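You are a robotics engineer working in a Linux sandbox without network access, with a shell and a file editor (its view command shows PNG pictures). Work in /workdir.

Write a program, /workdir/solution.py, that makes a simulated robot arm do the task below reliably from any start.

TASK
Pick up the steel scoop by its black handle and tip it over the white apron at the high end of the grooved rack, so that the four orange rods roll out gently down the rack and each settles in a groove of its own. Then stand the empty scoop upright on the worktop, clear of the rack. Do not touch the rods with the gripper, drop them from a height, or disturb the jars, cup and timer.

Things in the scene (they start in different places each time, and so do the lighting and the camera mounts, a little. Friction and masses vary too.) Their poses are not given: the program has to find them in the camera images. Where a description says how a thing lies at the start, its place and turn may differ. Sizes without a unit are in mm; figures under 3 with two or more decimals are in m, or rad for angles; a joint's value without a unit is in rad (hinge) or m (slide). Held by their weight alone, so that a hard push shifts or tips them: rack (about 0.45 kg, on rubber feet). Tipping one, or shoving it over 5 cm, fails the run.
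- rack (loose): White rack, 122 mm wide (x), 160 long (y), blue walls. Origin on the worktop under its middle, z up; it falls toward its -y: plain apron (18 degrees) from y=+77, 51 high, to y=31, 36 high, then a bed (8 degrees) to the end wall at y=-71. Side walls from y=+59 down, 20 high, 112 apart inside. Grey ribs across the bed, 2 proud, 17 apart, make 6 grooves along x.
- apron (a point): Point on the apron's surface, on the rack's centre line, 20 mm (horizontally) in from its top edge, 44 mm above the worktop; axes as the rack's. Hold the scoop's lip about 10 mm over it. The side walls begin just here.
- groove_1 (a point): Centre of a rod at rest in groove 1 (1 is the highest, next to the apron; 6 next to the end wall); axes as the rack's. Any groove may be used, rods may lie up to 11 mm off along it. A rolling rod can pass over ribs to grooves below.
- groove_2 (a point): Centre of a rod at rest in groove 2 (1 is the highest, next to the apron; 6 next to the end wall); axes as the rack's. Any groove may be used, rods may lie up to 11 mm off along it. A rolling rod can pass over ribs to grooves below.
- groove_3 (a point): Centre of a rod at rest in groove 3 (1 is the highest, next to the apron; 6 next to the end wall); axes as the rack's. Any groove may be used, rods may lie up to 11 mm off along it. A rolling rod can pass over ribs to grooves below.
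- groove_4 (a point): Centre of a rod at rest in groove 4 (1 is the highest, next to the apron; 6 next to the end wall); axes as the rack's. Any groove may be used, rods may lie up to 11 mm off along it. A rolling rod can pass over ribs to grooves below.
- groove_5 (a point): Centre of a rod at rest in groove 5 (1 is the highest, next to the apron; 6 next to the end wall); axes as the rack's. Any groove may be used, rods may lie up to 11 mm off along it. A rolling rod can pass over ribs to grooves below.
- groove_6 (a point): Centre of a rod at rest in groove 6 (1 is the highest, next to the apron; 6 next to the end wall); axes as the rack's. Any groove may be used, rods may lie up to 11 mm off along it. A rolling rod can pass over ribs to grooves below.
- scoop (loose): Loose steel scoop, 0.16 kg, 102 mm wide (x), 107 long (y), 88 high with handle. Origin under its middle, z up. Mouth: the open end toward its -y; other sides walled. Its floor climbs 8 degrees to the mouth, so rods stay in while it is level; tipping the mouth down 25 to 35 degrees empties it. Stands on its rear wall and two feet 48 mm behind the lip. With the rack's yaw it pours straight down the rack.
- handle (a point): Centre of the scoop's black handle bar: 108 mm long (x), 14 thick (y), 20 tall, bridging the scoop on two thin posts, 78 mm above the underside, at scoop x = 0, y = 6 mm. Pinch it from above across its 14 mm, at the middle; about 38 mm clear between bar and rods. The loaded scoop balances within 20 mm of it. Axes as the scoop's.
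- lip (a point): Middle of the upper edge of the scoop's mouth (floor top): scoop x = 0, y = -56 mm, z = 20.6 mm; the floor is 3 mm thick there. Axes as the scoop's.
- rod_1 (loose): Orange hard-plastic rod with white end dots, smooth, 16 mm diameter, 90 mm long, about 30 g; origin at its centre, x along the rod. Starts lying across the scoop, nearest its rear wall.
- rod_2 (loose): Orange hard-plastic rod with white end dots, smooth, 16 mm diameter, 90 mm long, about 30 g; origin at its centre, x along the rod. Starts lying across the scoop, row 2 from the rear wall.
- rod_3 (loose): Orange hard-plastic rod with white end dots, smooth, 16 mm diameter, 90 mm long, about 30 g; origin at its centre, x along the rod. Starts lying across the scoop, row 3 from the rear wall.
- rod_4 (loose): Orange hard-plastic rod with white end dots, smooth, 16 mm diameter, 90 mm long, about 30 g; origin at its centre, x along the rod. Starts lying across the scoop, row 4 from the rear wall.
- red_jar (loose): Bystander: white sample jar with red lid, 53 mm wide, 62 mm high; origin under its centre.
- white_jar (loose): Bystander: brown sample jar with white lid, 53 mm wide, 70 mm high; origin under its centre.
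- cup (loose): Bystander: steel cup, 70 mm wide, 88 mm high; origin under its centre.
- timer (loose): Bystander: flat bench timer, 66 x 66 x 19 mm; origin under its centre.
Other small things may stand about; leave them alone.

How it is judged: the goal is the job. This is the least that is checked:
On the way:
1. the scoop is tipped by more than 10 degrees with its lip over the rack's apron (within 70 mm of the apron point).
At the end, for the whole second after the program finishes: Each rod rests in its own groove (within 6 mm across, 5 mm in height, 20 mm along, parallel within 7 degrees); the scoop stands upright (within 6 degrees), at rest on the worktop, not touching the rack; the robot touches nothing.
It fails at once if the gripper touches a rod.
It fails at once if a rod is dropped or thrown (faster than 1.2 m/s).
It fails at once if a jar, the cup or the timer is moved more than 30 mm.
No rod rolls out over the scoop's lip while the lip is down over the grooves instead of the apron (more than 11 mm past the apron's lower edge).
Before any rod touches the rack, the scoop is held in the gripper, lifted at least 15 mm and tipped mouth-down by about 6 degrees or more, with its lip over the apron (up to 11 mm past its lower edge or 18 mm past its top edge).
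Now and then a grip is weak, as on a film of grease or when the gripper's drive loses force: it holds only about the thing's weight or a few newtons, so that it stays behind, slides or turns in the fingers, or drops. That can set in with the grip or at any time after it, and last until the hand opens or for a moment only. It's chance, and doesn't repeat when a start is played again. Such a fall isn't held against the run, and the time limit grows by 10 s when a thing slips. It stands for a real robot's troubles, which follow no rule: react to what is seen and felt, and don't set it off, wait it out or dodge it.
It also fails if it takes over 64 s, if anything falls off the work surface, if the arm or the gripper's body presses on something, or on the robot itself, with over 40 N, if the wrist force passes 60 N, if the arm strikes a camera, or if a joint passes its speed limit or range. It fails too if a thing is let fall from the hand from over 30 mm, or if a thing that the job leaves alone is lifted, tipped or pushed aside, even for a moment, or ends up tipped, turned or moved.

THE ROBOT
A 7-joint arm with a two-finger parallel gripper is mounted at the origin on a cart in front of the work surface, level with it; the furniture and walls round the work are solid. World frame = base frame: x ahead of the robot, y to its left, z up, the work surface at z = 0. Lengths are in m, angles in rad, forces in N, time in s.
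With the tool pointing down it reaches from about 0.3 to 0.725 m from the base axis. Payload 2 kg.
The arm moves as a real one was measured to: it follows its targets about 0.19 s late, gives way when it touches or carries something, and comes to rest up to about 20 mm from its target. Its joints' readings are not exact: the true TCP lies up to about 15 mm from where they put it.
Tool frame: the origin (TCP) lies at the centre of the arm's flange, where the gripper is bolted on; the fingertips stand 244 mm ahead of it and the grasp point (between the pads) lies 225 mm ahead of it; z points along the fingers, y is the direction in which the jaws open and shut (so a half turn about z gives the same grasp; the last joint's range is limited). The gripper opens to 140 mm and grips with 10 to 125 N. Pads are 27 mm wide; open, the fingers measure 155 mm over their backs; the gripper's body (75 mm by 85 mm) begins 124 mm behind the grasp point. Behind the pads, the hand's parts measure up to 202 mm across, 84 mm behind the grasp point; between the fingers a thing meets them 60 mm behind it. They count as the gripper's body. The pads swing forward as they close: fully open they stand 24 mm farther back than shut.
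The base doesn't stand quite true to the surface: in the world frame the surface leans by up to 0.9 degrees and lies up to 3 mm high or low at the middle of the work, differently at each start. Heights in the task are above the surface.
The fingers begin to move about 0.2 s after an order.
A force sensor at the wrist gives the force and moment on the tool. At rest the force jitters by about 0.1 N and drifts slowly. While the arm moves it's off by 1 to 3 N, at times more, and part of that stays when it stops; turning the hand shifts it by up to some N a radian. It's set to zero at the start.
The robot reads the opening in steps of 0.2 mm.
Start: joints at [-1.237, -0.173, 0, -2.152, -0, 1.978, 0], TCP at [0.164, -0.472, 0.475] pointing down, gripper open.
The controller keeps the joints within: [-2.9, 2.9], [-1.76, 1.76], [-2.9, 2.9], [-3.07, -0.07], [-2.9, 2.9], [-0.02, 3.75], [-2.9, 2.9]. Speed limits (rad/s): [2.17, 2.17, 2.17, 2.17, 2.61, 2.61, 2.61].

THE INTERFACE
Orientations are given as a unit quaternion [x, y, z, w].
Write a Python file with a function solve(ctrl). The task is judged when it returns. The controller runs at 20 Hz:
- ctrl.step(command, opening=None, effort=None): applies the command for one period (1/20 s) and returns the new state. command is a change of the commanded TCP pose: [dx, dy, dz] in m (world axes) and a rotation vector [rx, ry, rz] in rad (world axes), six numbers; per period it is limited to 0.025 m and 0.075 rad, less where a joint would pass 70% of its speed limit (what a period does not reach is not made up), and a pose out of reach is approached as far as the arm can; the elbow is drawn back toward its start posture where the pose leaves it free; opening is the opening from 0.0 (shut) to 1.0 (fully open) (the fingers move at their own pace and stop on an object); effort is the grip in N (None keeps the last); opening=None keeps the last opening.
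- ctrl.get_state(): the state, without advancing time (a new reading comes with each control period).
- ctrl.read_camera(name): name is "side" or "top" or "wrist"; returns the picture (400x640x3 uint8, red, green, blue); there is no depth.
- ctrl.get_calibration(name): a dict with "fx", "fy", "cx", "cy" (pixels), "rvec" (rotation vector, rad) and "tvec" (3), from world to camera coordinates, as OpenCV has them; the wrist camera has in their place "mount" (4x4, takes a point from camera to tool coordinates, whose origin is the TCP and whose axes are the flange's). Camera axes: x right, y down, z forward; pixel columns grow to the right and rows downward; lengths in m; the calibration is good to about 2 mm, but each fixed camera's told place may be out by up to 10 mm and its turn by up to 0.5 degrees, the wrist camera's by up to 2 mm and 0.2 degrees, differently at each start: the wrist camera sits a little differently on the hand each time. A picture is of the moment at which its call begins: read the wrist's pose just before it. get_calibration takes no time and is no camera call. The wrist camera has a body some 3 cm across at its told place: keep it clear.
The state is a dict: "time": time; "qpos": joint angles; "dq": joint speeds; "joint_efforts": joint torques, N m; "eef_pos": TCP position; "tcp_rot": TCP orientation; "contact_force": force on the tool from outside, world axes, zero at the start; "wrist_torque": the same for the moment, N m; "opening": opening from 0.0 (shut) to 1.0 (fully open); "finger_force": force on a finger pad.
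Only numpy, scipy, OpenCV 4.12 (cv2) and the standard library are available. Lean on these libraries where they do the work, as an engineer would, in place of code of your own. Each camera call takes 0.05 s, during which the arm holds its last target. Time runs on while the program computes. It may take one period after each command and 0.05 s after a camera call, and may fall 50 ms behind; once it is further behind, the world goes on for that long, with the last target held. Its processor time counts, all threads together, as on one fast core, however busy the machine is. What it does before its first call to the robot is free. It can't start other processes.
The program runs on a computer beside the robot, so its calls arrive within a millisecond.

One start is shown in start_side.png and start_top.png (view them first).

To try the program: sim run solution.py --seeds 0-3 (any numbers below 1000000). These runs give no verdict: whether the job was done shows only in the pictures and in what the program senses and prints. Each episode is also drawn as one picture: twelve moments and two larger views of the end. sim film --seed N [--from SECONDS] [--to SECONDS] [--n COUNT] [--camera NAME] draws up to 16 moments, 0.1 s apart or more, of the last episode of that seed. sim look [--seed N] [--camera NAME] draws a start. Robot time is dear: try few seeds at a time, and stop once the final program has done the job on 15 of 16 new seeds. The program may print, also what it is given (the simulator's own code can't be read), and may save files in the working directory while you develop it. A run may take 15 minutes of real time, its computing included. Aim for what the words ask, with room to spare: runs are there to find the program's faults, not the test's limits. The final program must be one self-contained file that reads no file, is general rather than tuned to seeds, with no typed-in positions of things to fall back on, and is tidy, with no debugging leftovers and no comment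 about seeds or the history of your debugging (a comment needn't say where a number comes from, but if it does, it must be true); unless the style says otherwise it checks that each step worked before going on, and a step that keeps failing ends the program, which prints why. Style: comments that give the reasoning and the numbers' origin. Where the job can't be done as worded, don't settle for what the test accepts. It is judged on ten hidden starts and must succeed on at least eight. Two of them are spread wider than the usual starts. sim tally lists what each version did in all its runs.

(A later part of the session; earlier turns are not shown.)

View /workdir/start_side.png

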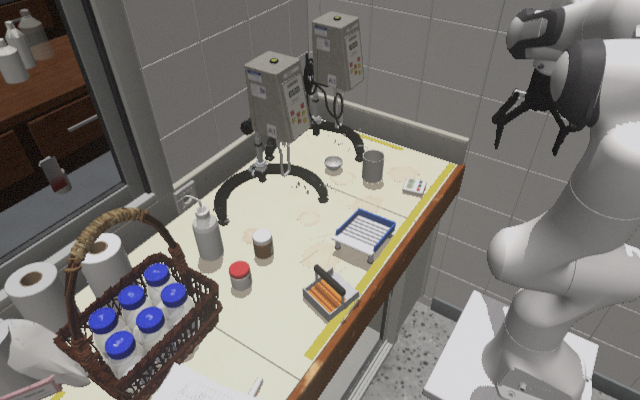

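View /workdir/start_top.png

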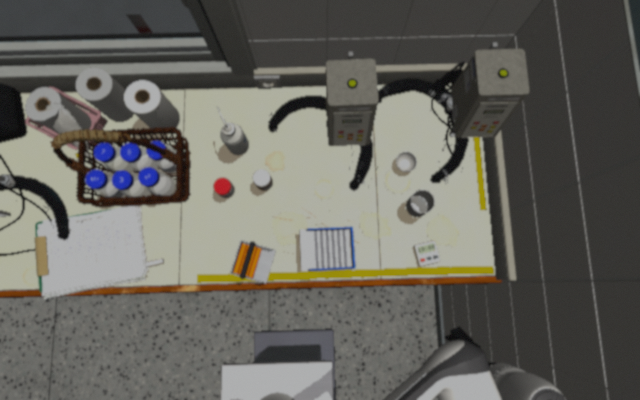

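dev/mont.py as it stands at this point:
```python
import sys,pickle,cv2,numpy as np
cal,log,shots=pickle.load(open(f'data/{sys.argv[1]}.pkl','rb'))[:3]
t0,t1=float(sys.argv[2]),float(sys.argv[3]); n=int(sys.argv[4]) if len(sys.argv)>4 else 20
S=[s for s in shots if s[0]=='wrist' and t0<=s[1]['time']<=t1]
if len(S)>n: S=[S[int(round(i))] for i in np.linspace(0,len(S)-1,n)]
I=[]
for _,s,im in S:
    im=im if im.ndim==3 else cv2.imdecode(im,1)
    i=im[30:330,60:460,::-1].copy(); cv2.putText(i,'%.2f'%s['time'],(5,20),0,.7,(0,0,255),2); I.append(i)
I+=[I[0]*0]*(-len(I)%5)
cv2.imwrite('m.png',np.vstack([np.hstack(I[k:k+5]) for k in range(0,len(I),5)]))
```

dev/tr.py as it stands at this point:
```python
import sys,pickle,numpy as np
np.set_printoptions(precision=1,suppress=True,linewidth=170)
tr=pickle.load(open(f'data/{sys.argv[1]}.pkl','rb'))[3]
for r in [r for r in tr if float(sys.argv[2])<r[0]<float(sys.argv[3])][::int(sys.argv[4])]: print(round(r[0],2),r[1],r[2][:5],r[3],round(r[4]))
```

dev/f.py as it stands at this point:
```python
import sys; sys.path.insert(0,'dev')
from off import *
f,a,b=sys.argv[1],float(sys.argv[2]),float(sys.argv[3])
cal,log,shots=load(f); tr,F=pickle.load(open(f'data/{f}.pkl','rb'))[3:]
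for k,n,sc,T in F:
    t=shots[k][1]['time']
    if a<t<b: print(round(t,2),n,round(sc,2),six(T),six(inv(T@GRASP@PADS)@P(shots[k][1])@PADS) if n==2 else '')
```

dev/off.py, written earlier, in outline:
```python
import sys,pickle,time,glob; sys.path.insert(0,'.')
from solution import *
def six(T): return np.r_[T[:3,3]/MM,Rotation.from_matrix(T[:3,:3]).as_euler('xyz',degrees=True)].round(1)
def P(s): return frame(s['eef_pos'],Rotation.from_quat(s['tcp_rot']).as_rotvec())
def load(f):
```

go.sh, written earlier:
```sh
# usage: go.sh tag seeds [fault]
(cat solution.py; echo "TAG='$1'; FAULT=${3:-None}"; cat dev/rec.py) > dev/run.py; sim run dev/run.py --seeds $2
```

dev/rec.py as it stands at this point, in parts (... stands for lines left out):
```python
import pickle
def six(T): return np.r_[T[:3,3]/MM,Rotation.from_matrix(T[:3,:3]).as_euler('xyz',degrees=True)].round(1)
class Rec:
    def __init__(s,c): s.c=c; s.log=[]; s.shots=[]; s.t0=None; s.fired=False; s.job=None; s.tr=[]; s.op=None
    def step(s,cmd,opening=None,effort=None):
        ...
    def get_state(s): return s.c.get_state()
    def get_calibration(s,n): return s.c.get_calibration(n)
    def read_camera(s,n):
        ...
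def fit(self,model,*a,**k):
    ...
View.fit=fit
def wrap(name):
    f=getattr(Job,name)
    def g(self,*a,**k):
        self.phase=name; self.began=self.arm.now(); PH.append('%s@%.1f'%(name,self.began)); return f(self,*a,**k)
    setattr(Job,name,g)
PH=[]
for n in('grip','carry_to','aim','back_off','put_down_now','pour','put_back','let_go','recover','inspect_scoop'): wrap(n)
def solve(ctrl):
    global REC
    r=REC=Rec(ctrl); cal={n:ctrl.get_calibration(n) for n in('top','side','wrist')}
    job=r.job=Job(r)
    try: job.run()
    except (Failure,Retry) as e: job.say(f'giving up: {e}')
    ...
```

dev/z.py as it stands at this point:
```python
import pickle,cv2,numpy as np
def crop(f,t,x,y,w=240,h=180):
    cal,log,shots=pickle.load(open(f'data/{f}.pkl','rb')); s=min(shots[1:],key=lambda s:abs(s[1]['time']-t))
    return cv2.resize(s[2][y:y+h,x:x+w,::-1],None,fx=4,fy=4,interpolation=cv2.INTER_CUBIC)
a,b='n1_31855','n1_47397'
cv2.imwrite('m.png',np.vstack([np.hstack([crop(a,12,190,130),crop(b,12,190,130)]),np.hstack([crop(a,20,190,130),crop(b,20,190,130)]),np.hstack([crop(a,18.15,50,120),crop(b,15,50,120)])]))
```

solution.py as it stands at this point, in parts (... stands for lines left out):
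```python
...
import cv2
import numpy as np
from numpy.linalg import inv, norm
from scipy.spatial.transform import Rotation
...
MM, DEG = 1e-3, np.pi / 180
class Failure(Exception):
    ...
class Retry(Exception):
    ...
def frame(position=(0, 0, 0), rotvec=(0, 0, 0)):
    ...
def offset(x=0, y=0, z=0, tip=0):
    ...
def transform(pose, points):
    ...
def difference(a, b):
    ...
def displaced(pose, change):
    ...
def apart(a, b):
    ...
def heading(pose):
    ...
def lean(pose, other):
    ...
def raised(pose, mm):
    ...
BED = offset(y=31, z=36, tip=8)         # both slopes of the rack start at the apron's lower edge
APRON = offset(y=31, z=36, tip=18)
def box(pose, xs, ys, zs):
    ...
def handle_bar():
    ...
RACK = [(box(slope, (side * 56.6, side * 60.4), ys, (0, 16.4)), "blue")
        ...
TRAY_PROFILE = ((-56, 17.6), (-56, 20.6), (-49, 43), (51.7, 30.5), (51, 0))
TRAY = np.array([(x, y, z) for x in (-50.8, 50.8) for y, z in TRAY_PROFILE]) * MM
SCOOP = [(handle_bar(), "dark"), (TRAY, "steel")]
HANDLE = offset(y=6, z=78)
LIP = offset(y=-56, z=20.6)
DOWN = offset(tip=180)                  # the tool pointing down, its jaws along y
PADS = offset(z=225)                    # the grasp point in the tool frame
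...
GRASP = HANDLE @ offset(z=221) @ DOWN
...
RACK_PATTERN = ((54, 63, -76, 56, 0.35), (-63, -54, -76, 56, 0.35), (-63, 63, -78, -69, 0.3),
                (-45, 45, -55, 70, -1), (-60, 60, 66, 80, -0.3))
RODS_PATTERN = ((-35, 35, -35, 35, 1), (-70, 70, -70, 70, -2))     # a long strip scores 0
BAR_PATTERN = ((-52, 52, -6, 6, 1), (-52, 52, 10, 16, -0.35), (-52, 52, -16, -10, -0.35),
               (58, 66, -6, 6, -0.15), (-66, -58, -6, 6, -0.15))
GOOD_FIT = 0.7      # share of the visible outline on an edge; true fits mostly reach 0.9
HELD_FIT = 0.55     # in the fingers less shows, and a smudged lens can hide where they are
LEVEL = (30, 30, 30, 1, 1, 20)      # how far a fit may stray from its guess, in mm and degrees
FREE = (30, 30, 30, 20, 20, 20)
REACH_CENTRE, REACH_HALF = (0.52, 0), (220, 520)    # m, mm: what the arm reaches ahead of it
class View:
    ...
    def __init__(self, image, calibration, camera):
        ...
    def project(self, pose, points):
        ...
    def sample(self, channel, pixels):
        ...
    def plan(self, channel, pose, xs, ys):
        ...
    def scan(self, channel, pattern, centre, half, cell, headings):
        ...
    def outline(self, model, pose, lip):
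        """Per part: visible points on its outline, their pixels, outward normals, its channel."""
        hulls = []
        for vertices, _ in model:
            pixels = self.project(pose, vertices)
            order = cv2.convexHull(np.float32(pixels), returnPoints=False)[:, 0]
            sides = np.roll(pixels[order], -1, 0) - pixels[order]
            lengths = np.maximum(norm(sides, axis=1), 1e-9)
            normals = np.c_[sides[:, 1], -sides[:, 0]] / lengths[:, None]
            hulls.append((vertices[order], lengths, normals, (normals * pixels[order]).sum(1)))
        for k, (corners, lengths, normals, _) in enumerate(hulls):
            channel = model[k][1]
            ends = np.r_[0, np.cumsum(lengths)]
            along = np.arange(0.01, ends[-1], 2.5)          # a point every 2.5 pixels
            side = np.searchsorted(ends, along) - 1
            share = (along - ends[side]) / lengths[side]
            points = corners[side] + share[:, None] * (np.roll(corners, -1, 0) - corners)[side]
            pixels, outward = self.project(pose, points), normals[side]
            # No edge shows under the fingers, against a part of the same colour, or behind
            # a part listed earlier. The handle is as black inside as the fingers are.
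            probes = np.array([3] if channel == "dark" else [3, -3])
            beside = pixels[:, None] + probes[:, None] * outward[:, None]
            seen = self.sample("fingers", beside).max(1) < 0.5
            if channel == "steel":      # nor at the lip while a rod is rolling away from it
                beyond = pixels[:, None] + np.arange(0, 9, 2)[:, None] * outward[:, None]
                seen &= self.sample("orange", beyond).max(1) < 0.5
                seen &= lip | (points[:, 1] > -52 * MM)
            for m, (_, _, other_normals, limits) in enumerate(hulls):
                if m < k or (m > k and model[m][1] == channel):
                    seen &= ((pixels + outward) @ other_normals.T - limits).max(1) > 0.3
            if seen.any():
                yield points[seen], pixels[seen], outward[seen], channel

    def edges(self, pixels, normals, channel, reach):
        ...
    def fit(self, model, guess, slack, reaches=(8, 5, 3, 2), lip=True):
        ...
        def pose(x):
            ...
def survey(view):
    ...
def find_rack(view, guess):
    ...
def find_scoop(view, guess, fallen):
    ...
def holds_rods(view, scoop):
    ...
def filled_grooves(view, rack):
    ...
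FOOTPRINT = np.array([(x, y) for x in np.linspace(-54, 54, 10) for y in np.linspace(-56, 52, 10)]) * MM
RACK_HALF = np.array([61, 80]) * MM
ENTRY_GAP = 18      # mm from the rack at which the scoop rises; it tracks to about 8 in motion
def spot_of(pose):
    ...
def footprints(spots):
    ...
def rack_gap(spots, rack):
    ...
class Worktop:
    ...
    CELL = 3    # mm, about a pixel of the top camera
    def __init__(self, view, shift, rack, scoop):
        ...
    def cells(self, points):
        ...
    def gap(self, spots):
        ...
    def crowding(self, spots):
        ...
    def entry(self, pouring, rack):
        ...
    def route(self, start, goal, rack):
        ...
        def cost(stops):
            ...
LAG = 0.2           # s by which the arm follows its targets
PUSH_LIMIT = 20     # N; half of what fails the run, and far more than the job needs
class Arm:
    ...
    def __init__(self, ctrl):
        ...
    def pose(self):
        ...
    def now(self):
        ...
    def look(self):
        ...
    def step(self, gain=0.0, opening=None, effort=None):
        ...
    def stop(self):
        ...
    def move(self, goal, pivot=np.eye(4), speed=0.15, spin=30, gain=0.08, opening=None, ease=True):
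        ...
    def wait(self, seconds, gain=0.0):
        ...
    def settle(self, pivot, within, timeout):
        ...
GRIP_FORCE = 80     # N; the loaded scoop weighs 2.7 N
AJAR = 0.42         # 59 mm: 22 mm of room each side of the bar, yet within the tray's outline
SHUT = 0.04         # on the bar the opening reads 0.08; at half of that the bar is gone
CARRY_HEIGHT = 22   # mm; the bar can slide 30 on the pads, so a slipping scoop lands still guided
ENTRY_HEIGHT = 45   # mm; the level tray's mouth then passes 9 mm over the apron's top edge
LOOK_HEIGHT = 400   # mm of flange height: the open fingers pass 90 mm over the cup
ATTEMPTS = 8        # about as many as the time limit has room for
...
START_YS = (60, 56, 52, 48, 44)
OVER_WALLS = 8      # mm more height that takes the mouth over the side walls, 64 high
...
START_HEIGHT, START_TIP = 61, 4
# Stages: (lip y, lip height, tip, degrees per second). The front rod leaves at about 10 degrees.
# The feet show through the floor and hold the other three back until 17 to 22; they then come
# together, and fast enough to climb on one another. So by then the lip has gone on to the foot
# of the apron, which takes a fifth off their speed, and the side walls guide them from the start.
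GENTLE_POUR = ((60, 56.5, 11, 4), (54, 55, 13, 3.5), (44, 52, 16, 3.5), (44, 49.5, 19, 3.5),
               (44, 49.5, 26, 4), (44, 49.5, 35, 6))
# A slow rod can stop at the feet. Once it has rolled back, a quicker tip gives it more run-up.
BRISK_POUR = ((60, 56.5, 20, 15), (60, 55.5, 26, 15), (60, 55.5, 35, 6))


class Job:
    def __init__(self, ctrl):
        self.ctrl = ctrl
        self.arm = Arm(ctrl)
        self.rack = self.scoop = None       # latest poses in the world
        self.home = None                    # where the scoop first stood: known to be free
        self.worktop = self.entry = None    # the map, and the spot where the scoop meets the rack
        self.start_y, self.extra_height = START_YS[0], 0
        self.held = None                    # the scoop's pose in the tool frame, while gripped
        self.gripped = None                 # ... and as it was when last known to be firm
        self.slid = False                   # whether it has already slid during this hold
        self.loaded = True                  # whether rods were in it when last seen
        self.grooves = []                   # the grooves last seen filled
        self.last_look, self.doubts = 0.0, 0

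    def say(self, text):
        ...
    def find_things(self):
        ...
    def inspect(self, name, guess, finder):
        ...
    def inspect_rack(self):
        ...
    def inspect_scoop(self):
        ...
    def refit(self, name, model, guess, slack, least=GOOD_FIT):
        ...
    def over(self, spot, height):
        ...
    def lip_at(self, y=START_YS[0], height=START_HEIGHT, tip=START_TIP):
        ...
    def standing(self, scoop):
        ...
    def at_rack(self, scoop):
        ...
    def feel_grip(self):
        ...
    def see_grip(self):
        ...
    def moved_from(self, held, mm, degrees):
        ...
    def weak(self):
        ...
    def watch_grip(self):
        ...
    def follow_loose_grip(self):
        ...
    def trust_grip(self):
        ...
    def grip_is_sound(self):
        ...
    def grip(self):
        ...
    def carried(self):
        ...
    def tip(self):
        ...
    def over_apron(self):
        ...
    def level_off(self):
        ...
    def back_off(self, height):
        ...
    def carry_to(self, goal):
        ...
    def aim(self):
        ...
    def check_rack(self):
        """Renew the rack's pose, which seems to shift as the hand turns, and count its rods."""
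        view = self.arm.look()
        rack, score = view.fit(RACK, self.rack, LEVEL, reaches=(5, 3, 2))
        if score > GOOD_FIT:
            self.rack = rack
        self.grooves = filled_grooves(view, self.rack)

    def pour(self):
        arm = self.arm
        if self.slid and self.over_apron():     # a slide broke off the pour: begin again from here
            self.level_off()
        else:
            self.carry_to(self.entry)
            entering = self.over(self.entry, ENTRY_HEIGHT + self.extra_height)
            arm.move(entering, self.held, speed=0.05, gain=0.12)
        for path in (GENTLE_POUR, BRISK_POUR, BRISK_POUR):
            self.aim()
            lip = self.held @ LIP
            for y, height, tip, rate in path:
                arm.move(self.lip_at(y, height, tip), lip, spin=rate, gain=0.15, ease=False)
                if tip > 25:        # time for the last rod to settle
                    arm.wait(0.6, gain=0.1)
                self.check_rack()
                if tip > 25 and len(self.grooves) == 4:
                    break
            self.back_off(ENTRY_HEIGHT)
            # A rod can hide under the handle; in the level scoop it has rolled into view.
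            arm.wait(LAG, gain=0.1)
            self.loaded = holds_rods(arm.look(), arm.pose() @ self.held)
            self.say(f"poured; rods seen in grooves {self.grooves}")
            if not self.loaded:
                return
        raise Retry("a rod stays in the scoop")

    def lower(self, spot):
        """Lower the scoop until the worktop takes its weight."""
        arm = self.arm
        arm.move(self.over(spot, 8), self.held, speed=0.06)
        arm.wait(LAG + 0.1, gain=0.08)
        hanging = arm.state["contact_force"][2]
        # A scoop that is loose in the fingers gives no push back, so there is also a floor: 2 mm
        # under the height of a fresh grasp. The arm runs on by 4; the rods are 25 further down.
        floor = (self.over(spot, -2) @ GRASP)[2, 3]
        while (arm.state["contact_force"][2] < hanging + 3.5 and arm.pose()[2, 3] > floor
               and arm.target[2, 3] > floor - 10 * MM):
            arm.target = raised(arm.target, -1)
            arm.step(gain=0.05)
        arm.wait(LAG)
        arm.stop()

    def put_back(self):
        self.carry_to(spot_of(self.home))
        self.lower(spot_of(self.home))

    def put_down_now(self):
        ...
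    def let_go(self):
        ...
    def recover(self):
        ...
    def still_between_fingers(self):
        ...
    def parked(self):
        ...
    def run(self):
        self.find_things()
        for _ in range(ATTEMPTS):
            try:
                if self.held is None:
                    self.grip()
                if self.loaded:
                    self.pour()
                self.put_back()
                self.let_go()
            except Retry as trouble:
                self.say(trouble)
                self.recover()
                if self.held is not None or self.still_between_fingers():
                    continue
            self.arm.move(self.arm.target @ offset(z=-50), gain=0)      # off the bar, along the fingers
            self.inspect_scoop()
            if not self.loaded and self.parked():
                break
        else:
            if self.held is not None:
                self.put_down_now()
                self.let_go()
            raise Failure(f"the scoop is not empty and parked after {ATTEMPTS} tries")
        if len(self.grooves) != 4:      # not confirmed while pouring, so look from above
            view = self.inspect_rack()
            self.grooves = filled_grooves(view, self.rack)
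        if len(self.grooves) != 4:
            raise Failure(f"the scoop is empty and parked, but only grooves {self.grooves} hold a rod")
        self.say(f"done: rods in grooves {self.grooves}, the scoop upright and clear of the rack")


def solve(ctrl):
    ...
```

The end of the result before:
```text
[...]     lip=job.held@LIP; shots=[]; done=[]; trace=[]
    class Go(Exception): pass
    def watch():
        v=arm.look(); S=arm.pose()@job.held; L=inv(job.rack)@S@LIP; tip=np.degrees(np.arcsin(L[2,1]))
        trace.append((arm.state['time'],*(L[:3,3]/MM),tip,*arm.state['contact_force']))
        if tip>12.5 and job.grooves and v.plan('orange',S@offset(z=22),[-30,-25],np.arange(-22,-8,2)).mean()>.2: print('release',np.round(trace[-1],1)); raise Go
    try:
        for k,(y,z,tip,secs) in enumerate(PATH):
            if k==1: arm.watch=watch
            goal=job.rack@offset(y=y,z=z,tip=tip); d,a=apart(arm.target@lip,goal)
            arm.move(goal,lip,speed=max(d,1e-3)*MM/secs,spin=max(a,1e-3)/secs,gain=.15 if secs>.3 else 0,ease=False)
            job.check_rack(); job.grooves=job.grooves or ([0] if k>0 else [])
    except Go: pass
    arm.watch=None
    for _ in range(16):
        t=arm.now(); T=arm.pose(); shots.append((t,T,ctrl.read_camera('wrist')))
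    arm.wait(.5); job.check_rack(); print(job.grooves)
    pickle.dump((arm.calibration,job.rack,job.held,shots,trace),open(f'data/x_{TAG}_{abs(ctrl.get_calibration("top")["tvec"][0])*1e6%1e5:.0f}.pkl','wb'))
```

```bash
cd /workdir && cat > dev/zoom.sh <<'E'
# zoom.sh seed from
f=$(sim film --seed $1 --from $2 --to $(python3 -c "print(round($2+1.5,1))") --n 16 --camera wrist | awk '{print $2}')
python3 -c "
import cv2,numpy as np
i=cv2.imread('$f'); T=[cv2.resize(i[r*225+70:r*225+170,c*300+10:c*300+185],None,fx=2.2,fy=2.2,interpolation=cv2.INTER_CUBIC) for r in range(4) for c in range(4)]
cv2.imwrite('m.png',np.vstack([np.hstack(T[k:k+4]) for k in range(0,16,4)]))"
E
bash dev/zoom.sh 301 20.3
```

View /workdir/m.png

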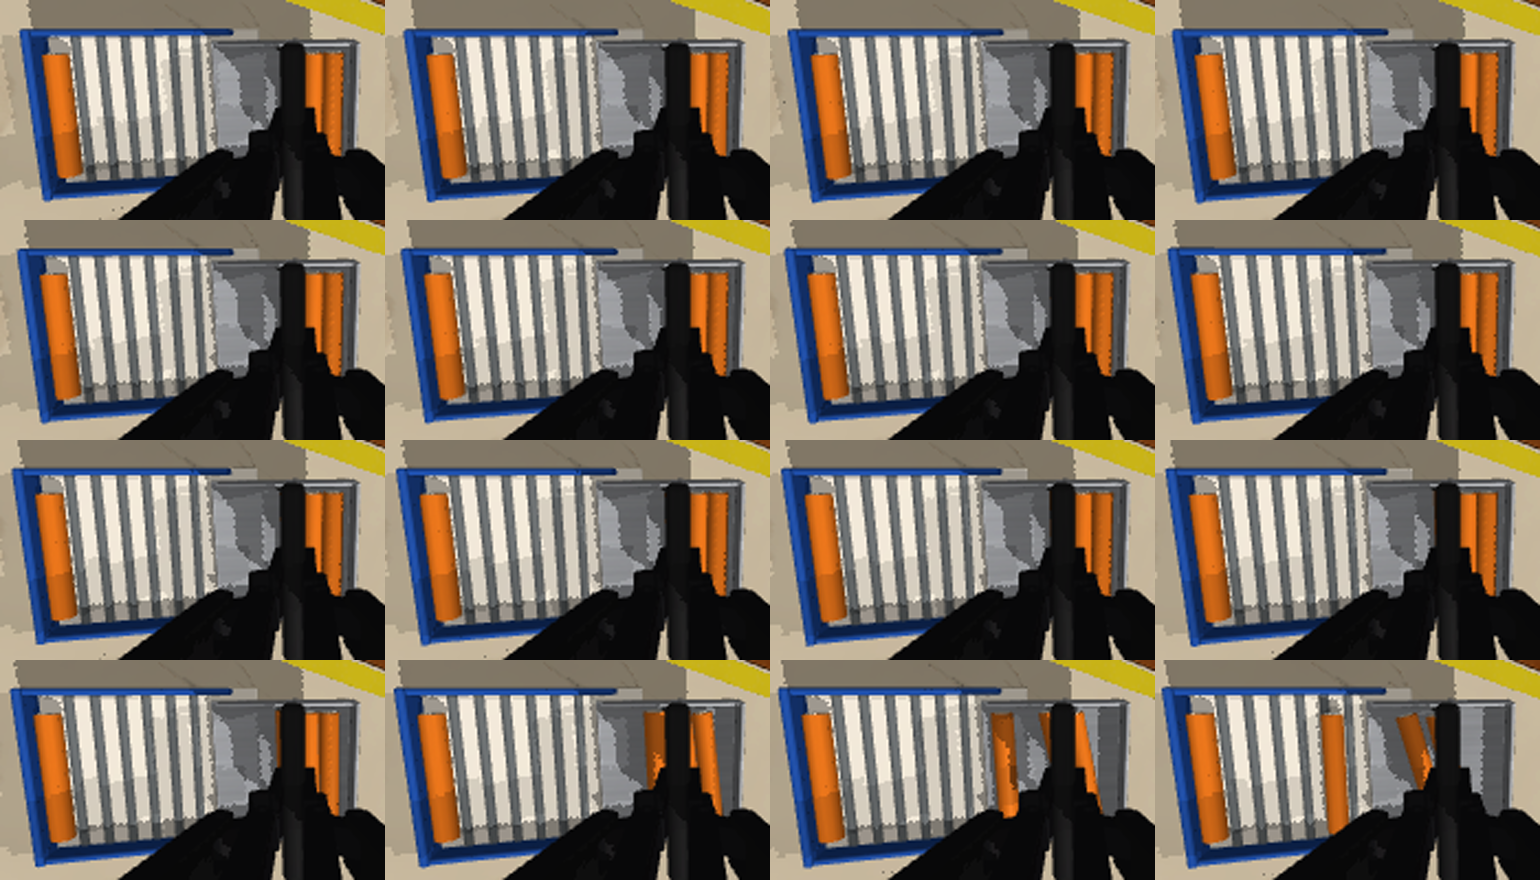

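```bash
cd /workdir && cp solution.py dev/v20.py && python3 - <<'E'
s=open('solution.py').read()
def rep(a,b):
    global s
    assert s.count(a)==1,a
    s=s.replace(a,b)
rep('''BRISK_POUR = ((60, 56.5, 20, 15), (60, 55.5, 26, 15), (60, 55.5, 35, 6))
''','''BRISK_POUR = ((60, 56.5, 20, 15), (60, 55.5, 26, 15), (60, 55.5, 35, 6))
# A rod that catches on only one foot slews, and may stop across the ribs. The empty scoop's lip
# can push it straight: (lip y, lip height), 12 mm over the surface, where the lip's edge meets
# the middle of such a rod. It ends 3 mm short of four rods packed against the end wall.
SWEEP = ((60, 58), (45, 53), (31, 48.5), (19, 46.5), (8, 45), (-3, 43.5))
SWEEP_TIP = 35      # degrees; the feet then pass 7 mm over the apron's top edge
''')
rep('''        self.grooves = []                   # the grooves last seen filled
''','''        self.grooves = []                   # the grooves last seen filled
        self.crooked = False                # whether a poured rod has missed the grooves
''')
rep('''    def pour(self):
        arm = self.arm
        if self.slid and self.over_apron():     # a slide broke off the pour: begin again from here
            self.level_off()
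        else:
            self.carry_to(self.entry)
            entering = self.over(self.entry, ENTRY_HEIGHT + self.extra_height)
            arm.move(entering, self.held, speed=0.05, gain=0.12)
        for path''','''    def approach(self):
        """Bring the scoop, level, to where aim() can take it straight in over the apron."""
        if self.slid and self.over_apron():     # a slide broke off the work: begin again from here
            self.level_off()
            return
        entering = self.over(self.entry, ENTRY_HEIGHT + self.extra_height)
        if apart(self.carried(), entering)[0] > 5:
            self.carry_to(self.entry)
            self.arm.move(entering, self.held, speed=0.05, gain=0.12)

    def pour(self):
        arm = self.arm
        self.approach()
        for path''')
rep('''            if not self.loaded:
                return
        raise Retry("a rod stays in the scoop")
''','''            if not self.loaded:
                self.crooked = len(self.grooves) < 4
                return
        raise Retry("a rod stays in the scoop")

    def sweep(self):
        """Push a crooked rod down the bed with the lip, until it drops into a groove."""
        arm = self.arm
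        self.approach()
        self.aim()
        lip, first = self.held @ LIP, None
        for y, height in SWEEP:
            arm.move(self.lip_at(y, height, SWEEP_TIP), lip, speed=0.025, spin=17, gain=0.15, ease=False)
            arm.wait(LAG, gain=0.12)
            self.check_rack()
            first = self.rack if first is None else first
            # A jammed rod would push the rack along, at a force too small to feel.
            if len(self.grooves) == 4 or apart(first, self.rack)[0] > 8:
                break
        arm.wait(0.4, gain=0.1)
        self.check_rack()
        self.crooked = False    # a second sweep would only do the same again
        self.say(f"swept the bed with the lip; rods seen in grooves {self.grooves}")
        self.back_off(ENTRY_HEIGHT)
''')
rep('''                    self.pour()
''','''                    self.pour()
                if self.crooked:
                    self.sweep()
''')
open('solution.py','w').write(s)
E
sed -i "s/'pour','put_back'/'pour','sweep','put_back'/" dev/rec.py; bash dev/go.sh k 301
```

```text
seed 301: ran (60.23 s, 0.82 s of it while the program computed)
  peaks (forces smoothed over 0.04 s; joint_speed as a share of its limit): {'wrist_N': 6.19, 'joint_speed': 0.46}
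  printed:
     11.6 s: the scoop moved in the fingers
     11.8 s: it is held firmly again; going on with its new place in the fingers
     13.3 s: the scoop moved in the fingers
     34.0 s: poured; rods seen in grooves [4, 5, 6]
     44.1 s: swept the bed with the lip; rods seen in grooves [4, 5, 6]
     58.4 s: giving up: the wrist camera cannot make out the rack
    entry [ 5.  99.2] min gap 83.566284
    saved k_36960 inspect_scoop@2.8 grip@4.9 pour@9.2 carry_to@9.2 aim@11.4 recover@11.6 pour@11.8 aim@11.8 recover@13.3 put_down_now@13.5 back_off@13.5 let_go@15.9 grip@16.3 pour@18.0 carry_to@18.0 aim@19.3 back_off@30.6 sweep@34.0 aim@34.0 back_off@44.1 put_back@48.6 carry_to@48.6 let_go@52.0 inspect_scoop@53.1
    min fit rack 0.60 scoop 0.53
seed 301 drawn, picture: /workdir/pics/film_40_301.png
1 run
```

```bash
cd /workdir && python3 dev/mont.py k_36960 37 45 20; python3 dev/tr.py k_36960 33 48 4; python3 dev/f.py k_36960 0 60 | awk '$2==5'
```

View /workdir/m.png

```text
33.01 [-5.4 67.2 67.   5.4  0.5 -0.2] [ 0.2 -0.  -0.2 -0.8  0.3] [ 0.8 -0.1 -1.7] 81
33.31 [-5.  64.1 66.4  3.3  0.2 -0.3] [ 0.1 -0.  -0.  -0.8  0.2] [ 0.8 -0.8 -1.8] 81
33.56 [-1.9 68.8 66.9  2.8 -0.1 -0.4] [ 0.3 -0.  -0.3 -0.8  0.1] [ 0.9 -1.4 -1.5] 81
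33.81 [ 2.6 90.8 70.1  1.7 -0.1 -0.2] [ 0.3 -0.1 -0.3 -0.8  0.4] [ 0.8 -0.  -1.8] 81
34.16 [  3.  101.8  73.8   1.   -0.9   0. ] [ 0.1  0.   0.  -0.9 -0. ] [ 1.4 -0.5 -1.8] 81
34.41 [ 2.4 99.6 73.3  1.  -0.9 -0.3] [ 0.2 -0.  -0.2 -0.8  0. ] [ 1.4 -0.5 -1.9] 81
34.66 [ 1.5 96.4 73.1  1.1 -0.9 -0.7] [ 0.3 -0.  -0.3 -0.8  0.1] [ 0.9 -0.4 -1.5] 81
35.01 [-4.5 93.2 67.1  0.6 -0.1 -0.6] [ 0.2 -0.  -0.3 -0.8  0. ] [ 1.3 -0.2 -1.5] 81
35.26 [-4.6 92.9 67.3  0.6 -0.2 -0.6] [ 0.1 -0.1 -0.1 -0.8 -0.1] [ 0.8 -0.1 -1.7] 81
35.56 [-8.  79.3 66.5  0.8 -0.1 -0.5] [ 0.2 -0.  -0.2 -0.8  0.1] [ 0.5 -0.6 -1.2] 81
35.81 [-3.9 63.2 63.8  1.9 -0.5 -0.2] [ 0.1 -0.   0.  -0.9  0.2] [ 0.1 -0.  -1.4] 81
36.06 [ 1.3 54.6 60.6  2.8 -0.7 -0.1] [-0.2 -0.   0.5 -1.   0.3] [ 1.3 -0.4 -1.4] 81
36.36 [ 2.  55.8 59.8  3.4  0.  -0.1] [ 0.2 -0.   0.2 -0.9  0.6] [ 0.8 -0.5 -1.5] 81
36.61 [ 0.7 57.3 61.   3.7  0.2 -0.1] [ 0.  -0.   0.3 -0.9  0.4] [ 0.9 -0.3 -1.9] 81
36.86 [-0.3 58.2 61.   3.9  0.5 -0.1] [ 0.2  0.   0.2 -0.9  0.5] [ 0.6 -0.6 -1.9] 81
37.21 [ 0.  61.1 61.1  3.8  0.6 -0.2] [ 0.2 -0.   0.2 -0.9  0.5] [ 1.3  0.  -2.1] 81
37.46 [-1.2 65.6 62.8  6.9  0.5 -0.1] [ 0.1 -0.   0.1 -0.9  0.4] [ 0.3  0.5 -1.9] 81
37.76 [-2.2 62.3 63.1 12.3  0.4 -0.1] [ 0.3 -0.1 -0.2 -0.8  0.4] [ 1.3 -0.1 -2. ] 81
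38.01 [-2.2 60.1 61.4 16.7  0.6 -0.2] [ 0.1 -0.   0.2 -0.9  0.5] [ 0.9 -0.5 -1.9] 81
38.26 [-0.7 59.3 59.7 21.1  0.3 -0.1] [-0.  -0.   0.2 -0.9  0.2] [ 0.7 -0.  -1.8] 81
38.56 [-0.2 60.2 59.2 26.4  0.2  0. ] [ 0.1 -0.1 -0.  -0.8  0.1] [ 0.5  0.4 -1.9] 81
38.81 [-0.4 60.2 58.5 30.8  0.2  0.1] [ 0.4 -0.1 -0.6 -0.7  0.3] [ 0.8 -0.1 -1.9] 81
39.06 [-0.8 58.5 57.7 34.9 -0.  -0. ] [ 0.4 -0.1 -0.5 -0.7  0.2] [ 0.6 -0.1 -1.5] 81
39.41 [ 7.2 55.6 41.7 36.6 -0.8  0.1] [ 0.4 -0.1 -0.6 -0.6  0.1] [ 0.5  1.  -1.7] 81
39.66 [10.  55.7 44.3 36.6 -0.9  0.4] [ 0.4 -0.1 -0.7 -0.6  0.4] [ 0.6  0.7 -1.8] 81
39.96 [ 9.8 51.1 47.8 36.6 -1.2 -0. ] [ 0.5 -0.1 -0.7 -0.6  0.2] [ 0.2  0.7 -1.5] 81
40.26 [ 6.2 46.9 52.6 36.7 -1.4  0.2] [ 0.5 -0.1 -0.7 -0.7  0.3] [ 0.6  0.7 -1.5] 81
40.56 [ 3.9 44.7 53.  36.3 -1.2  0.7] [ 0.5 -0.1 -0.8 -0.6  0.2] [ 0.6  1.4 -2.1] 81
40.81 [-0.7 39.7 51.9 35.8 -0.8  0.6] [ 0.5 -0.1 -0.6 -0.6  0.2] [ 0.8  0.5 -1.9] 81
41.06 [-3.9 35.  51.5 35.5 -0.4  0.3] [ 0.5 -0.1 -0.6 -0.6  0.2] [ 0.8  0.9 -1.8] 81
41.41 [-3.2 34.2 54.2 36.7  0.1  0.2] [ 0.6 -0.1 -0.9 -0.5  0.2] [ 0.4  0.9 -1.6] 81
41.66 [-3.7 30.3 51.4 36.5  0.2  0.3] [ 0.6 -0.2 -1.  -0.5  0.2] [ 0.4  1.2 -1.7] 81
41.96 [-2.3 21.9 46.9 35.8  0.1  0.1] [ 0.5 -0.2 -0.7 -0.6  0.1] [ 0.7  0.4 -1.7] 81
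42.26 [-0.6 20.1 46.9 35.9 -0.  -0. ] [ 0.5 -0.1 -1.  -0.6  0.2] [ 0.5  1.  -1.4] 81
42.56 [-0.2 13.3 45.7 35.4 -0.  -0.1] [ 0.5 -0.1 -0.9 -0.6  0.2] [ 0.3  0.1 -2. ] 81
42.86 [ 0.3  8.4 43.3 35.  -0.  -0.3] [ 0.6 -0.1 -0.9 -0.6  0.2] [ 0.7  0.1 -1.6] 81
43.16 [ 1.6  6.  42.8 34.9 -0.1 -0.2] [ 0.6 -0.1 -0.9 -0.6  0.2] [ 0.8  0.8 -2. ] 81
43.41 [ 3.1 -2.5 41.6 34.6 -0.4 -0.6] [ 0.4 -0.1 -0.6 -0.6  0.2] [ 0.9  0.3 -2.1] 81
43.76 [ 5.  -8.1 39.4 34.5 -0.7 -1. ] [ 0.2 -0.1 -0.3 -0.7 -0.1] [ 0.5  0.7 -2. ] 81
44.01 [ 4.7 -5.9 39.9 34.7 -0.3 -0.6] [ 0.6 -0.1 -0.8 -0.6  0.3] [ 0.4  0.3 -2.2] 81
44.31 [ 3.4 -4.6 41.2 35.  -0.5 -0.5] [ 0.2 -0.1 -0.4 -0.6 -0.1] [ 1.   0.4 -2.3] 81
44.61 [ 3.8 -0.7 41.6 35.3 -0.3 -0.1] [ 0.5 -0.1 -0.8 -0.6  0.1] [ 0.9  0.8 -1.2] 81
44.86 [ 6.9  5.4 43.1 35.6 -0.4  0.5] [ 0.5 -0.1 -0.9 -0.6  0.2] [ 1.1  0.  -2.1] 81
45.11 [ 6.  16.1 48.6 35.8 -0.4  1.2] [ 0.6 -0.1 -0.7 -0.6  0.4] [ 0.4  0.1 -2.2] 81
45.41 [-1.4 34.3 59.1 36.   0.   1.6] [ 0.5 -0.1 -0.7 -0.6  0.2] [ 0.4  0.3 -2. ] 81
45.66 [-6.4 48.6 64.9 35.8  0.7  1.6] [ 0.6 -0.1 -0.8 -0.6  0.4] [ 0.4  0.6 -1.8] 81
45.91 [-5.5 58.4 66.5 35.5  0.6  1.3] [ 0.6 -0.1 -0.6 -0.6  0.4] [ 0.2  0.3 -1.6] 81
46.21 [-3.9 62.2 65.9 35.3  0.3  0.5] [ 0.6 -0.2 -0.9 -0.6  0.3] [ 0.7  0.2 -1.7] 81
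46.46 [-0.7 60.6 64.7 34.4  0.  -0.1] [ 0.5 -0.1 -0.6 -0.7  0.3] [ 0.6 -0.  -2.2] 81
46.71 [ 6.  64.1 65.7 31.9 -0.4 -0.8] [ 0.4 -0.1 -0.4 -0.7  0.3] [ 1.3 -0.1 -1.6] 81
47.01 [ 5.3 64.8 67.3 24.6  0.2 -0.4] [ 0.4 -0.1 -0.4 -0.8  0.5] [ 1.1 -0.5 -1.2] 81
47.26 [ 1.3 65.3 69.3 17.2  0.7 -0.1] [ 0.2 -0.   0.2 -0.9  0.5] [ 0.8  0.4 -1.8] 81
47.51 [-2.8 65.8 69.2 10.6  0.6 -0.1] [ 0.1 -0.   0.1 -0.9  0.3] [ 1.2 -0.5 -1.7] 81
47.81 [-5.6 63.6 68.1  4.8  0.4 -0.1] [ 0.2 -0.  -0.  -0.8  0.2] [ 0.7  0.3 -1.9] 81
2.75 5 0.81 [ 534.6 -164.1    4.3   -0.6    0.3   16.3] 
12.76 5 0.99 [ 535.1 -159.7    7.8   -0.9   -0.2   16.3] 
19.71 5 1.0 [ 534.9 -160.     7.9   -1.1   -0.1   16.2] 
21.41 5 0.98 [ 534.4 -160.9    7.3   -1.1    0.2   16.1] 
23.21 5 0.98 [ 533.3 -161.7    7.    -1.1    0.4   16.1] 
23.86 5 0.98 [ 532.9 -162.1    6.7   -1.     0.4   16.2] 
24.86 5 0.82 [ 532.4 -162.6    6.1   -1.     0.6   16.1] 
25.86 5 0.82 [ 531.7 -162.8    6.1   -0.9    0.7   16.1] 
28.31 5 0.78 [ 530.3 -163.5    5.4   -0.9    0.9   16.2] 
30.51 5 0.82 [ 529.3 -165.3    2.9   -2.2    0.9   16.3] 
34.91 5 0.8 [ 534.8 -159.9    8.1   -1.8    0.    16.1] 
36.96 5 0.81 [ 534.5 -161.1    7.2   -1.4   -0.    16.2] 
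39.16 5 0.7 [ 528.9 -161.7   20.5   -1.9    0.6   16.2] 
40.16 5 0.71 [ 528.8 -162.9   20.9   -2.5    0.9   16.2] 
41.11 5 0.76 [ 529.2 -164.8   19.3   -3.8    0.6   16.2] 
41.96 5 0.76 [ 529.7 -165.6   17.9   -4.2    0.6   16.2] 
42.76 5 0.71 [ 530.  -165.8   18.2   -3.9    0.6   16.2] 
43.56 5 0.66 [ 530.2 -166.    19.    -3.1    0.7   16.2] 
44.01 5 0.67 [ 530.1 -166.    18.4   -3.1    0.7   16.2] 
56.01 5 0.6 [ 534.8 -162.5    4.9   -0.1    0.3   16.4] 
57.11 5 0.67 [ 535.5 -162.4    3.4   -0.1   -0.7   16.3] 
58.34 5 0.61 [ 534.  -161.9    5.6   -0.2    0.5   16.1]
```

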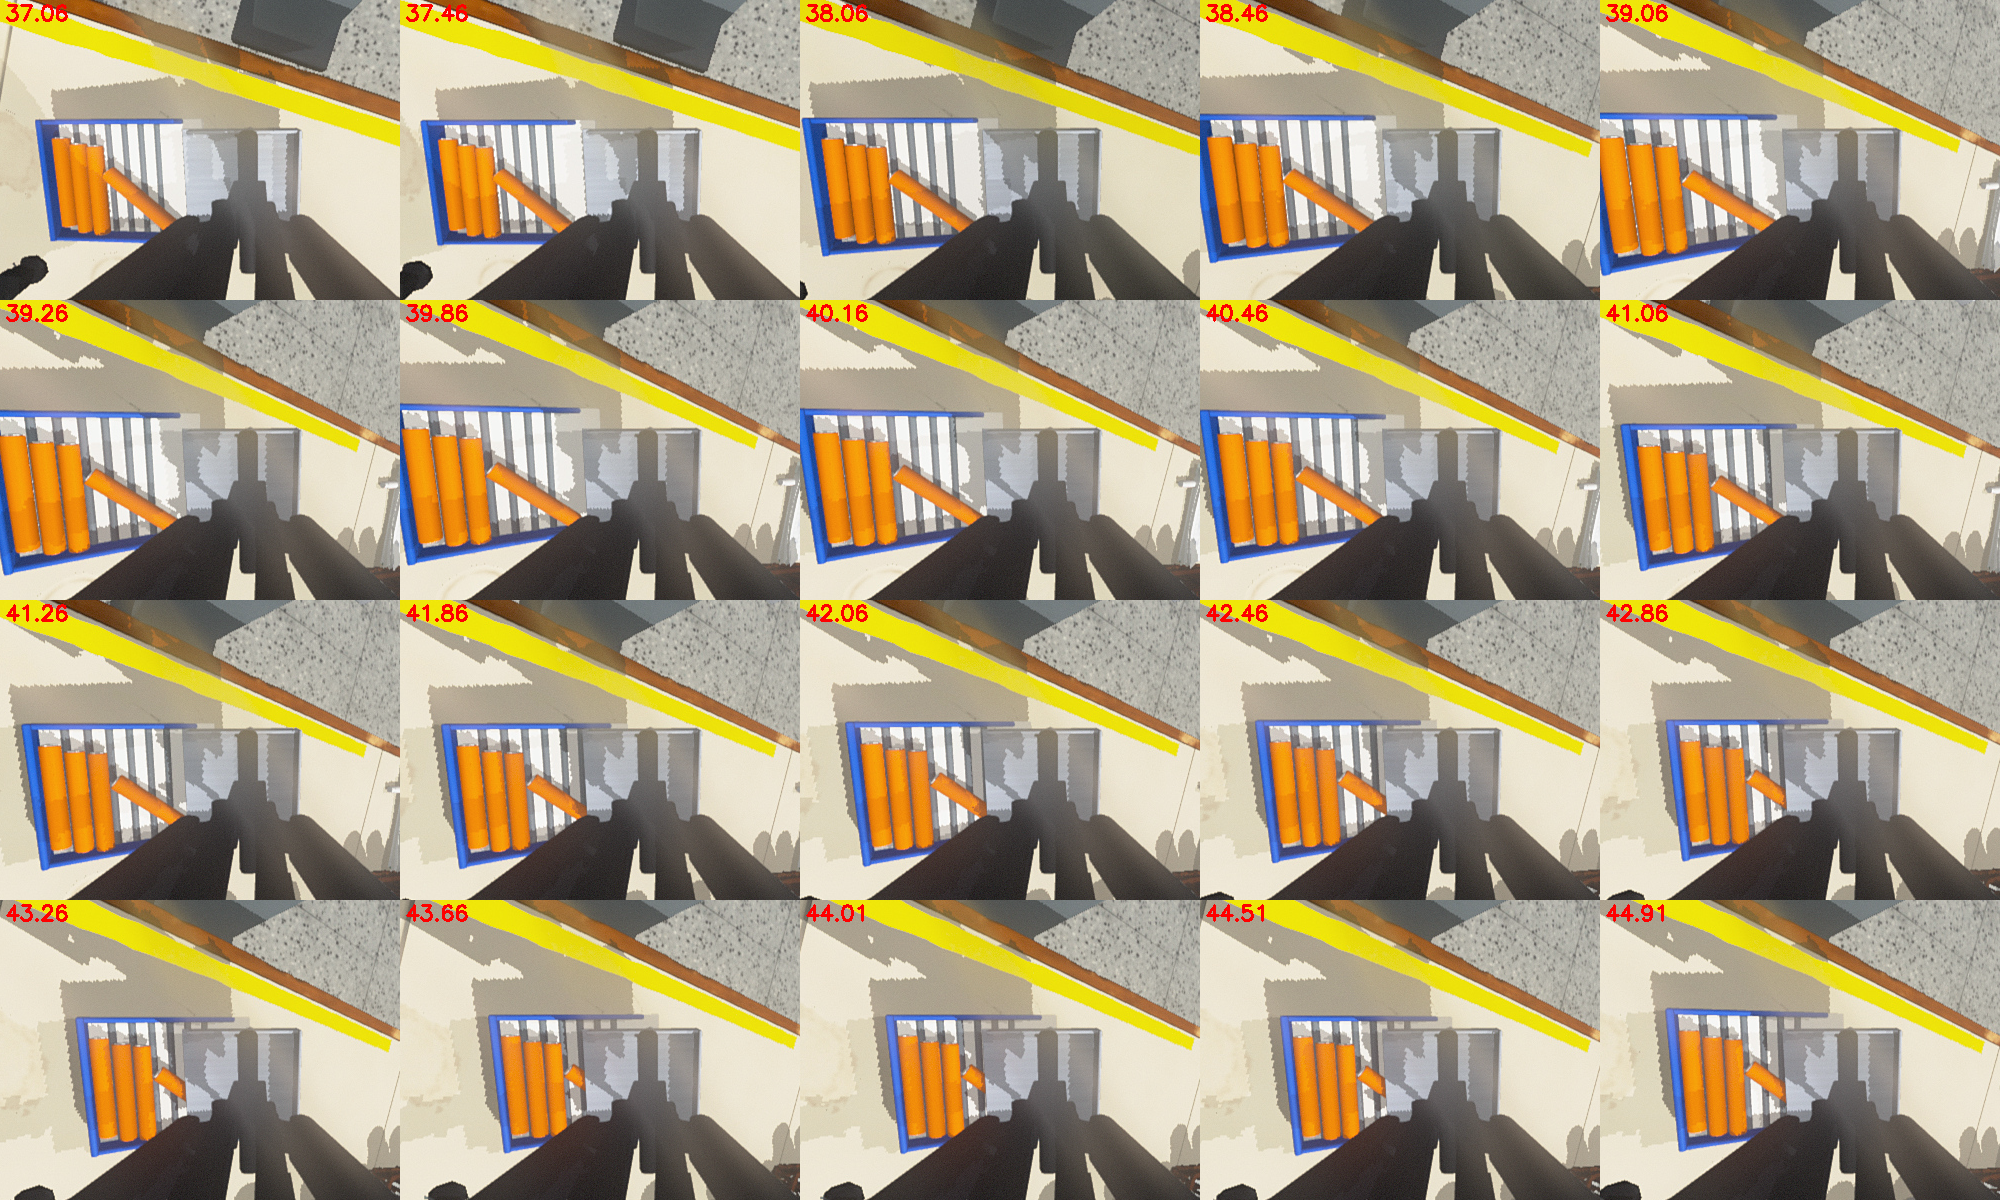

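```bash
cd /workdir && cat > dev/rk.py <<'E'
import sys; sys.path.insert(0,'dev')
from off import *
f=sys.argv[1]; cal,log,shots=load(f); tr,F=pickle.load(open(f'data/{f}.pkl','rb'))[3:]; I=[]; K=None
for k,n,sc,T in F:
    if n!=5: continue
    s=shots[k]; v=V(cal,s); t=s[1]['time']
    K,s2=v.fit(RACK,T if K is None or t>50 else K,LEVEL,(5,3,2))
    print(round(t,2),six(T),round(sc,2),six(K),round(s2,2))
    if any(abs(t-float(a))<.06 for a in sys.argv[2:]):
        c=v.project(K,np.array([[0,0,.04]]))[0].astype(int); o=np.maximum(c-[110,90],0)
        i=cv2.resize(s[2][o[1]:o[1]+180,o[0]:o[0]+220,::-1],None,fx=3,fy=3,interpolation=cv2.INTER_CUBIC)
        for p,q,nn,ch in v.outline(RACK,K,False):
            for u in q: cv2.circle(i,tuple(((u-o+.5)*3).astype(int).tolist()),1,(0,255,0),-1)
        I.append(i)
if I: cv2.imwrite('m.png',np.vstack([np.hstack(I[k:k+3]) for k in(0,3)]))
E
python3 - <<'E'
s=open('solution.py').read()
a='''            if channel == "steel":      # nor at the lip while a rod is rolling away from it
                beyond = pixels[:, None] + np.arange(0, 9, 2)[:, None] * outward[:, None]
                seen &= self.sample("orange", beyond).max(1) < 0.5
                seen &= lip | (points[:, 1] > -52 * MM)
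'''
b='''            if channel != "dark":       # nor by a rod: rods hide the lip and the foot of the walls
                beyond = pixels[:, None] + np.arange(0, 9, 2)[:, None] * outward[:, None]
                seen &= self.sample("orange", beyond).max(1) < 0.5
            if channel == "steel":
                seen &= lip | (points[:, 1] > -52 * MM)
'''
assert a in s; open('solution.py','w').write(s.replace(a,b))
E
python3 dev/rk.py k_36960 2.75 21.41 30.51 36.96 39.16 56.01
```

View /workdir/m.png

```text
2.75 [ 534.6 -164.1    4.3   -0.6    0.3   16.3] 0.81 [ 534.8 -164.2    4.2   -1.     0.1   16.2] 0.81
12.76 [ 535.1 -159.7    7.8   -0.9   -0.2   16.3] 0.99 [ 535.2 -159.7    7.8   -0.9   -0.3   16.3] 0.99
19.71 [ 534.9 -160.     7.9   -1.1   -0.1   16.2] 1.0 [ 534.9 -159.9    8.    -1.1   -0.    16.1] 0.99
21.41 [ 534.4 -160.9    7.3   -1.1    0.2   16.1] 0.98 [ 534.4 -160.9    7.4   -1.1    0.2   16.1] 0.98
23.21 [ 533.3 -161.7    7.    -1.1    0.4   16.1] 0.98 [ 533.3 -161.7    7.1   -1.2    0.3   16.1] 0.99
23.86 [ 532.9 -162.1    6.7   -1.     0.4   16.2] 0.98 [ 532.9 -162.1    6.7   -1.1    0.4   16.2] 0.98
24.86 [ 532.4 -162.6    6.1   -1.     0.6   16.1] 0.82 [ 532.4 -162.6    6.1   -1.     0.5   16.2] 0.93
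25.86 [ 531.7 -162.8    6.1   -0.9    0.7   16.1] 0.82 [ 531.7 -162.8    6.1   -1.     0.7   16.1] 0.94
28.31 [ 530.3 -163.5    5.4   -0.9    0.9   16.2] 0.78 [ 530.3 -163.5    5.4   -1.     0.9   16.2] 0.95
30.51 [ 529.3 -165.3    2.9   -2.2    0.9   16.3] 0.82 [ 528.9 -164.1    4.2   -0.7    1.    16.3] 0.93
34.91 [ 534.8 -159.9    8.1   -1.8    0.    16.1] 0.8 [ 539.5 -176.   -10.2   -0.7    0.2   16.2] 0.79
36.96 [ 534.5 -161.1    7.2   -1.4   -0.    16.2] 0.81 [ 534.5 -161.1    7.5   -0.6   -0.    16.3] 0.98
39.16 [ 528.9 -161.7   20.5   -1.9    0.6   16.2] 0.7 [ 528.5 -160.9   22.    -0.7    0.8   16.3] 0.8
40.16 [ 528.8 -162.9   20.9   -2.5    0.9   16.2] 0.71 [ 528.3 -161.8   22.1   -0.8    1.1   16.3] 0.79
41.11 [ 529.2 -164.8   19.3   -3.8    0.6   16.2] 0.76 [ 528.5 -162.6   22.4   -1.     0.8   16.3] 0.81
41.96 [ 529.7 -165.6   17.9   -4.2    0.6   16.2] 0.76 [ 528.9 -163.2   21.2   -1.     0.9   16.3] 0.75
42.76 [ 530.  -165.8   18.2   -3.9    0.6   16.2] 0.71 [ 529.2 -163.8   21.4   -1.2    0.8   16.3] 0.7
43.56 [ 530.2 -166.    19.    -3.1    0.7   16.2] 0.66 [ 529.8 -164.6   20.5   -1.2    0.8   16.2] 0.6
44.01 [ 530.1 -166.    18.4   -3.1    0.7   16.2] 0.67 [ 529.8 -164.7   20.5   -1.3    0.7   16.2] 0.61
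56.01 [ 534.8 -162.5    4.9   -0.1    0.3   16.4] 0.6 [ 534.6 -162.5    5.2   -0.2    0.5   16.4] 0.72
57.11 [ 535.5 -162.4    3.4   -0.1   -0.7   16.3] 0.67 [ 535.9 -162.5    2.9   -0.2   -1.2   16.2] 0.79
58.34 [ 534.  -161.9    5.6   -0.2    0.5   16.1] 0.61 [ 533.9 -162.     5.6   -0.3    0.8   16.1] 0.77
```

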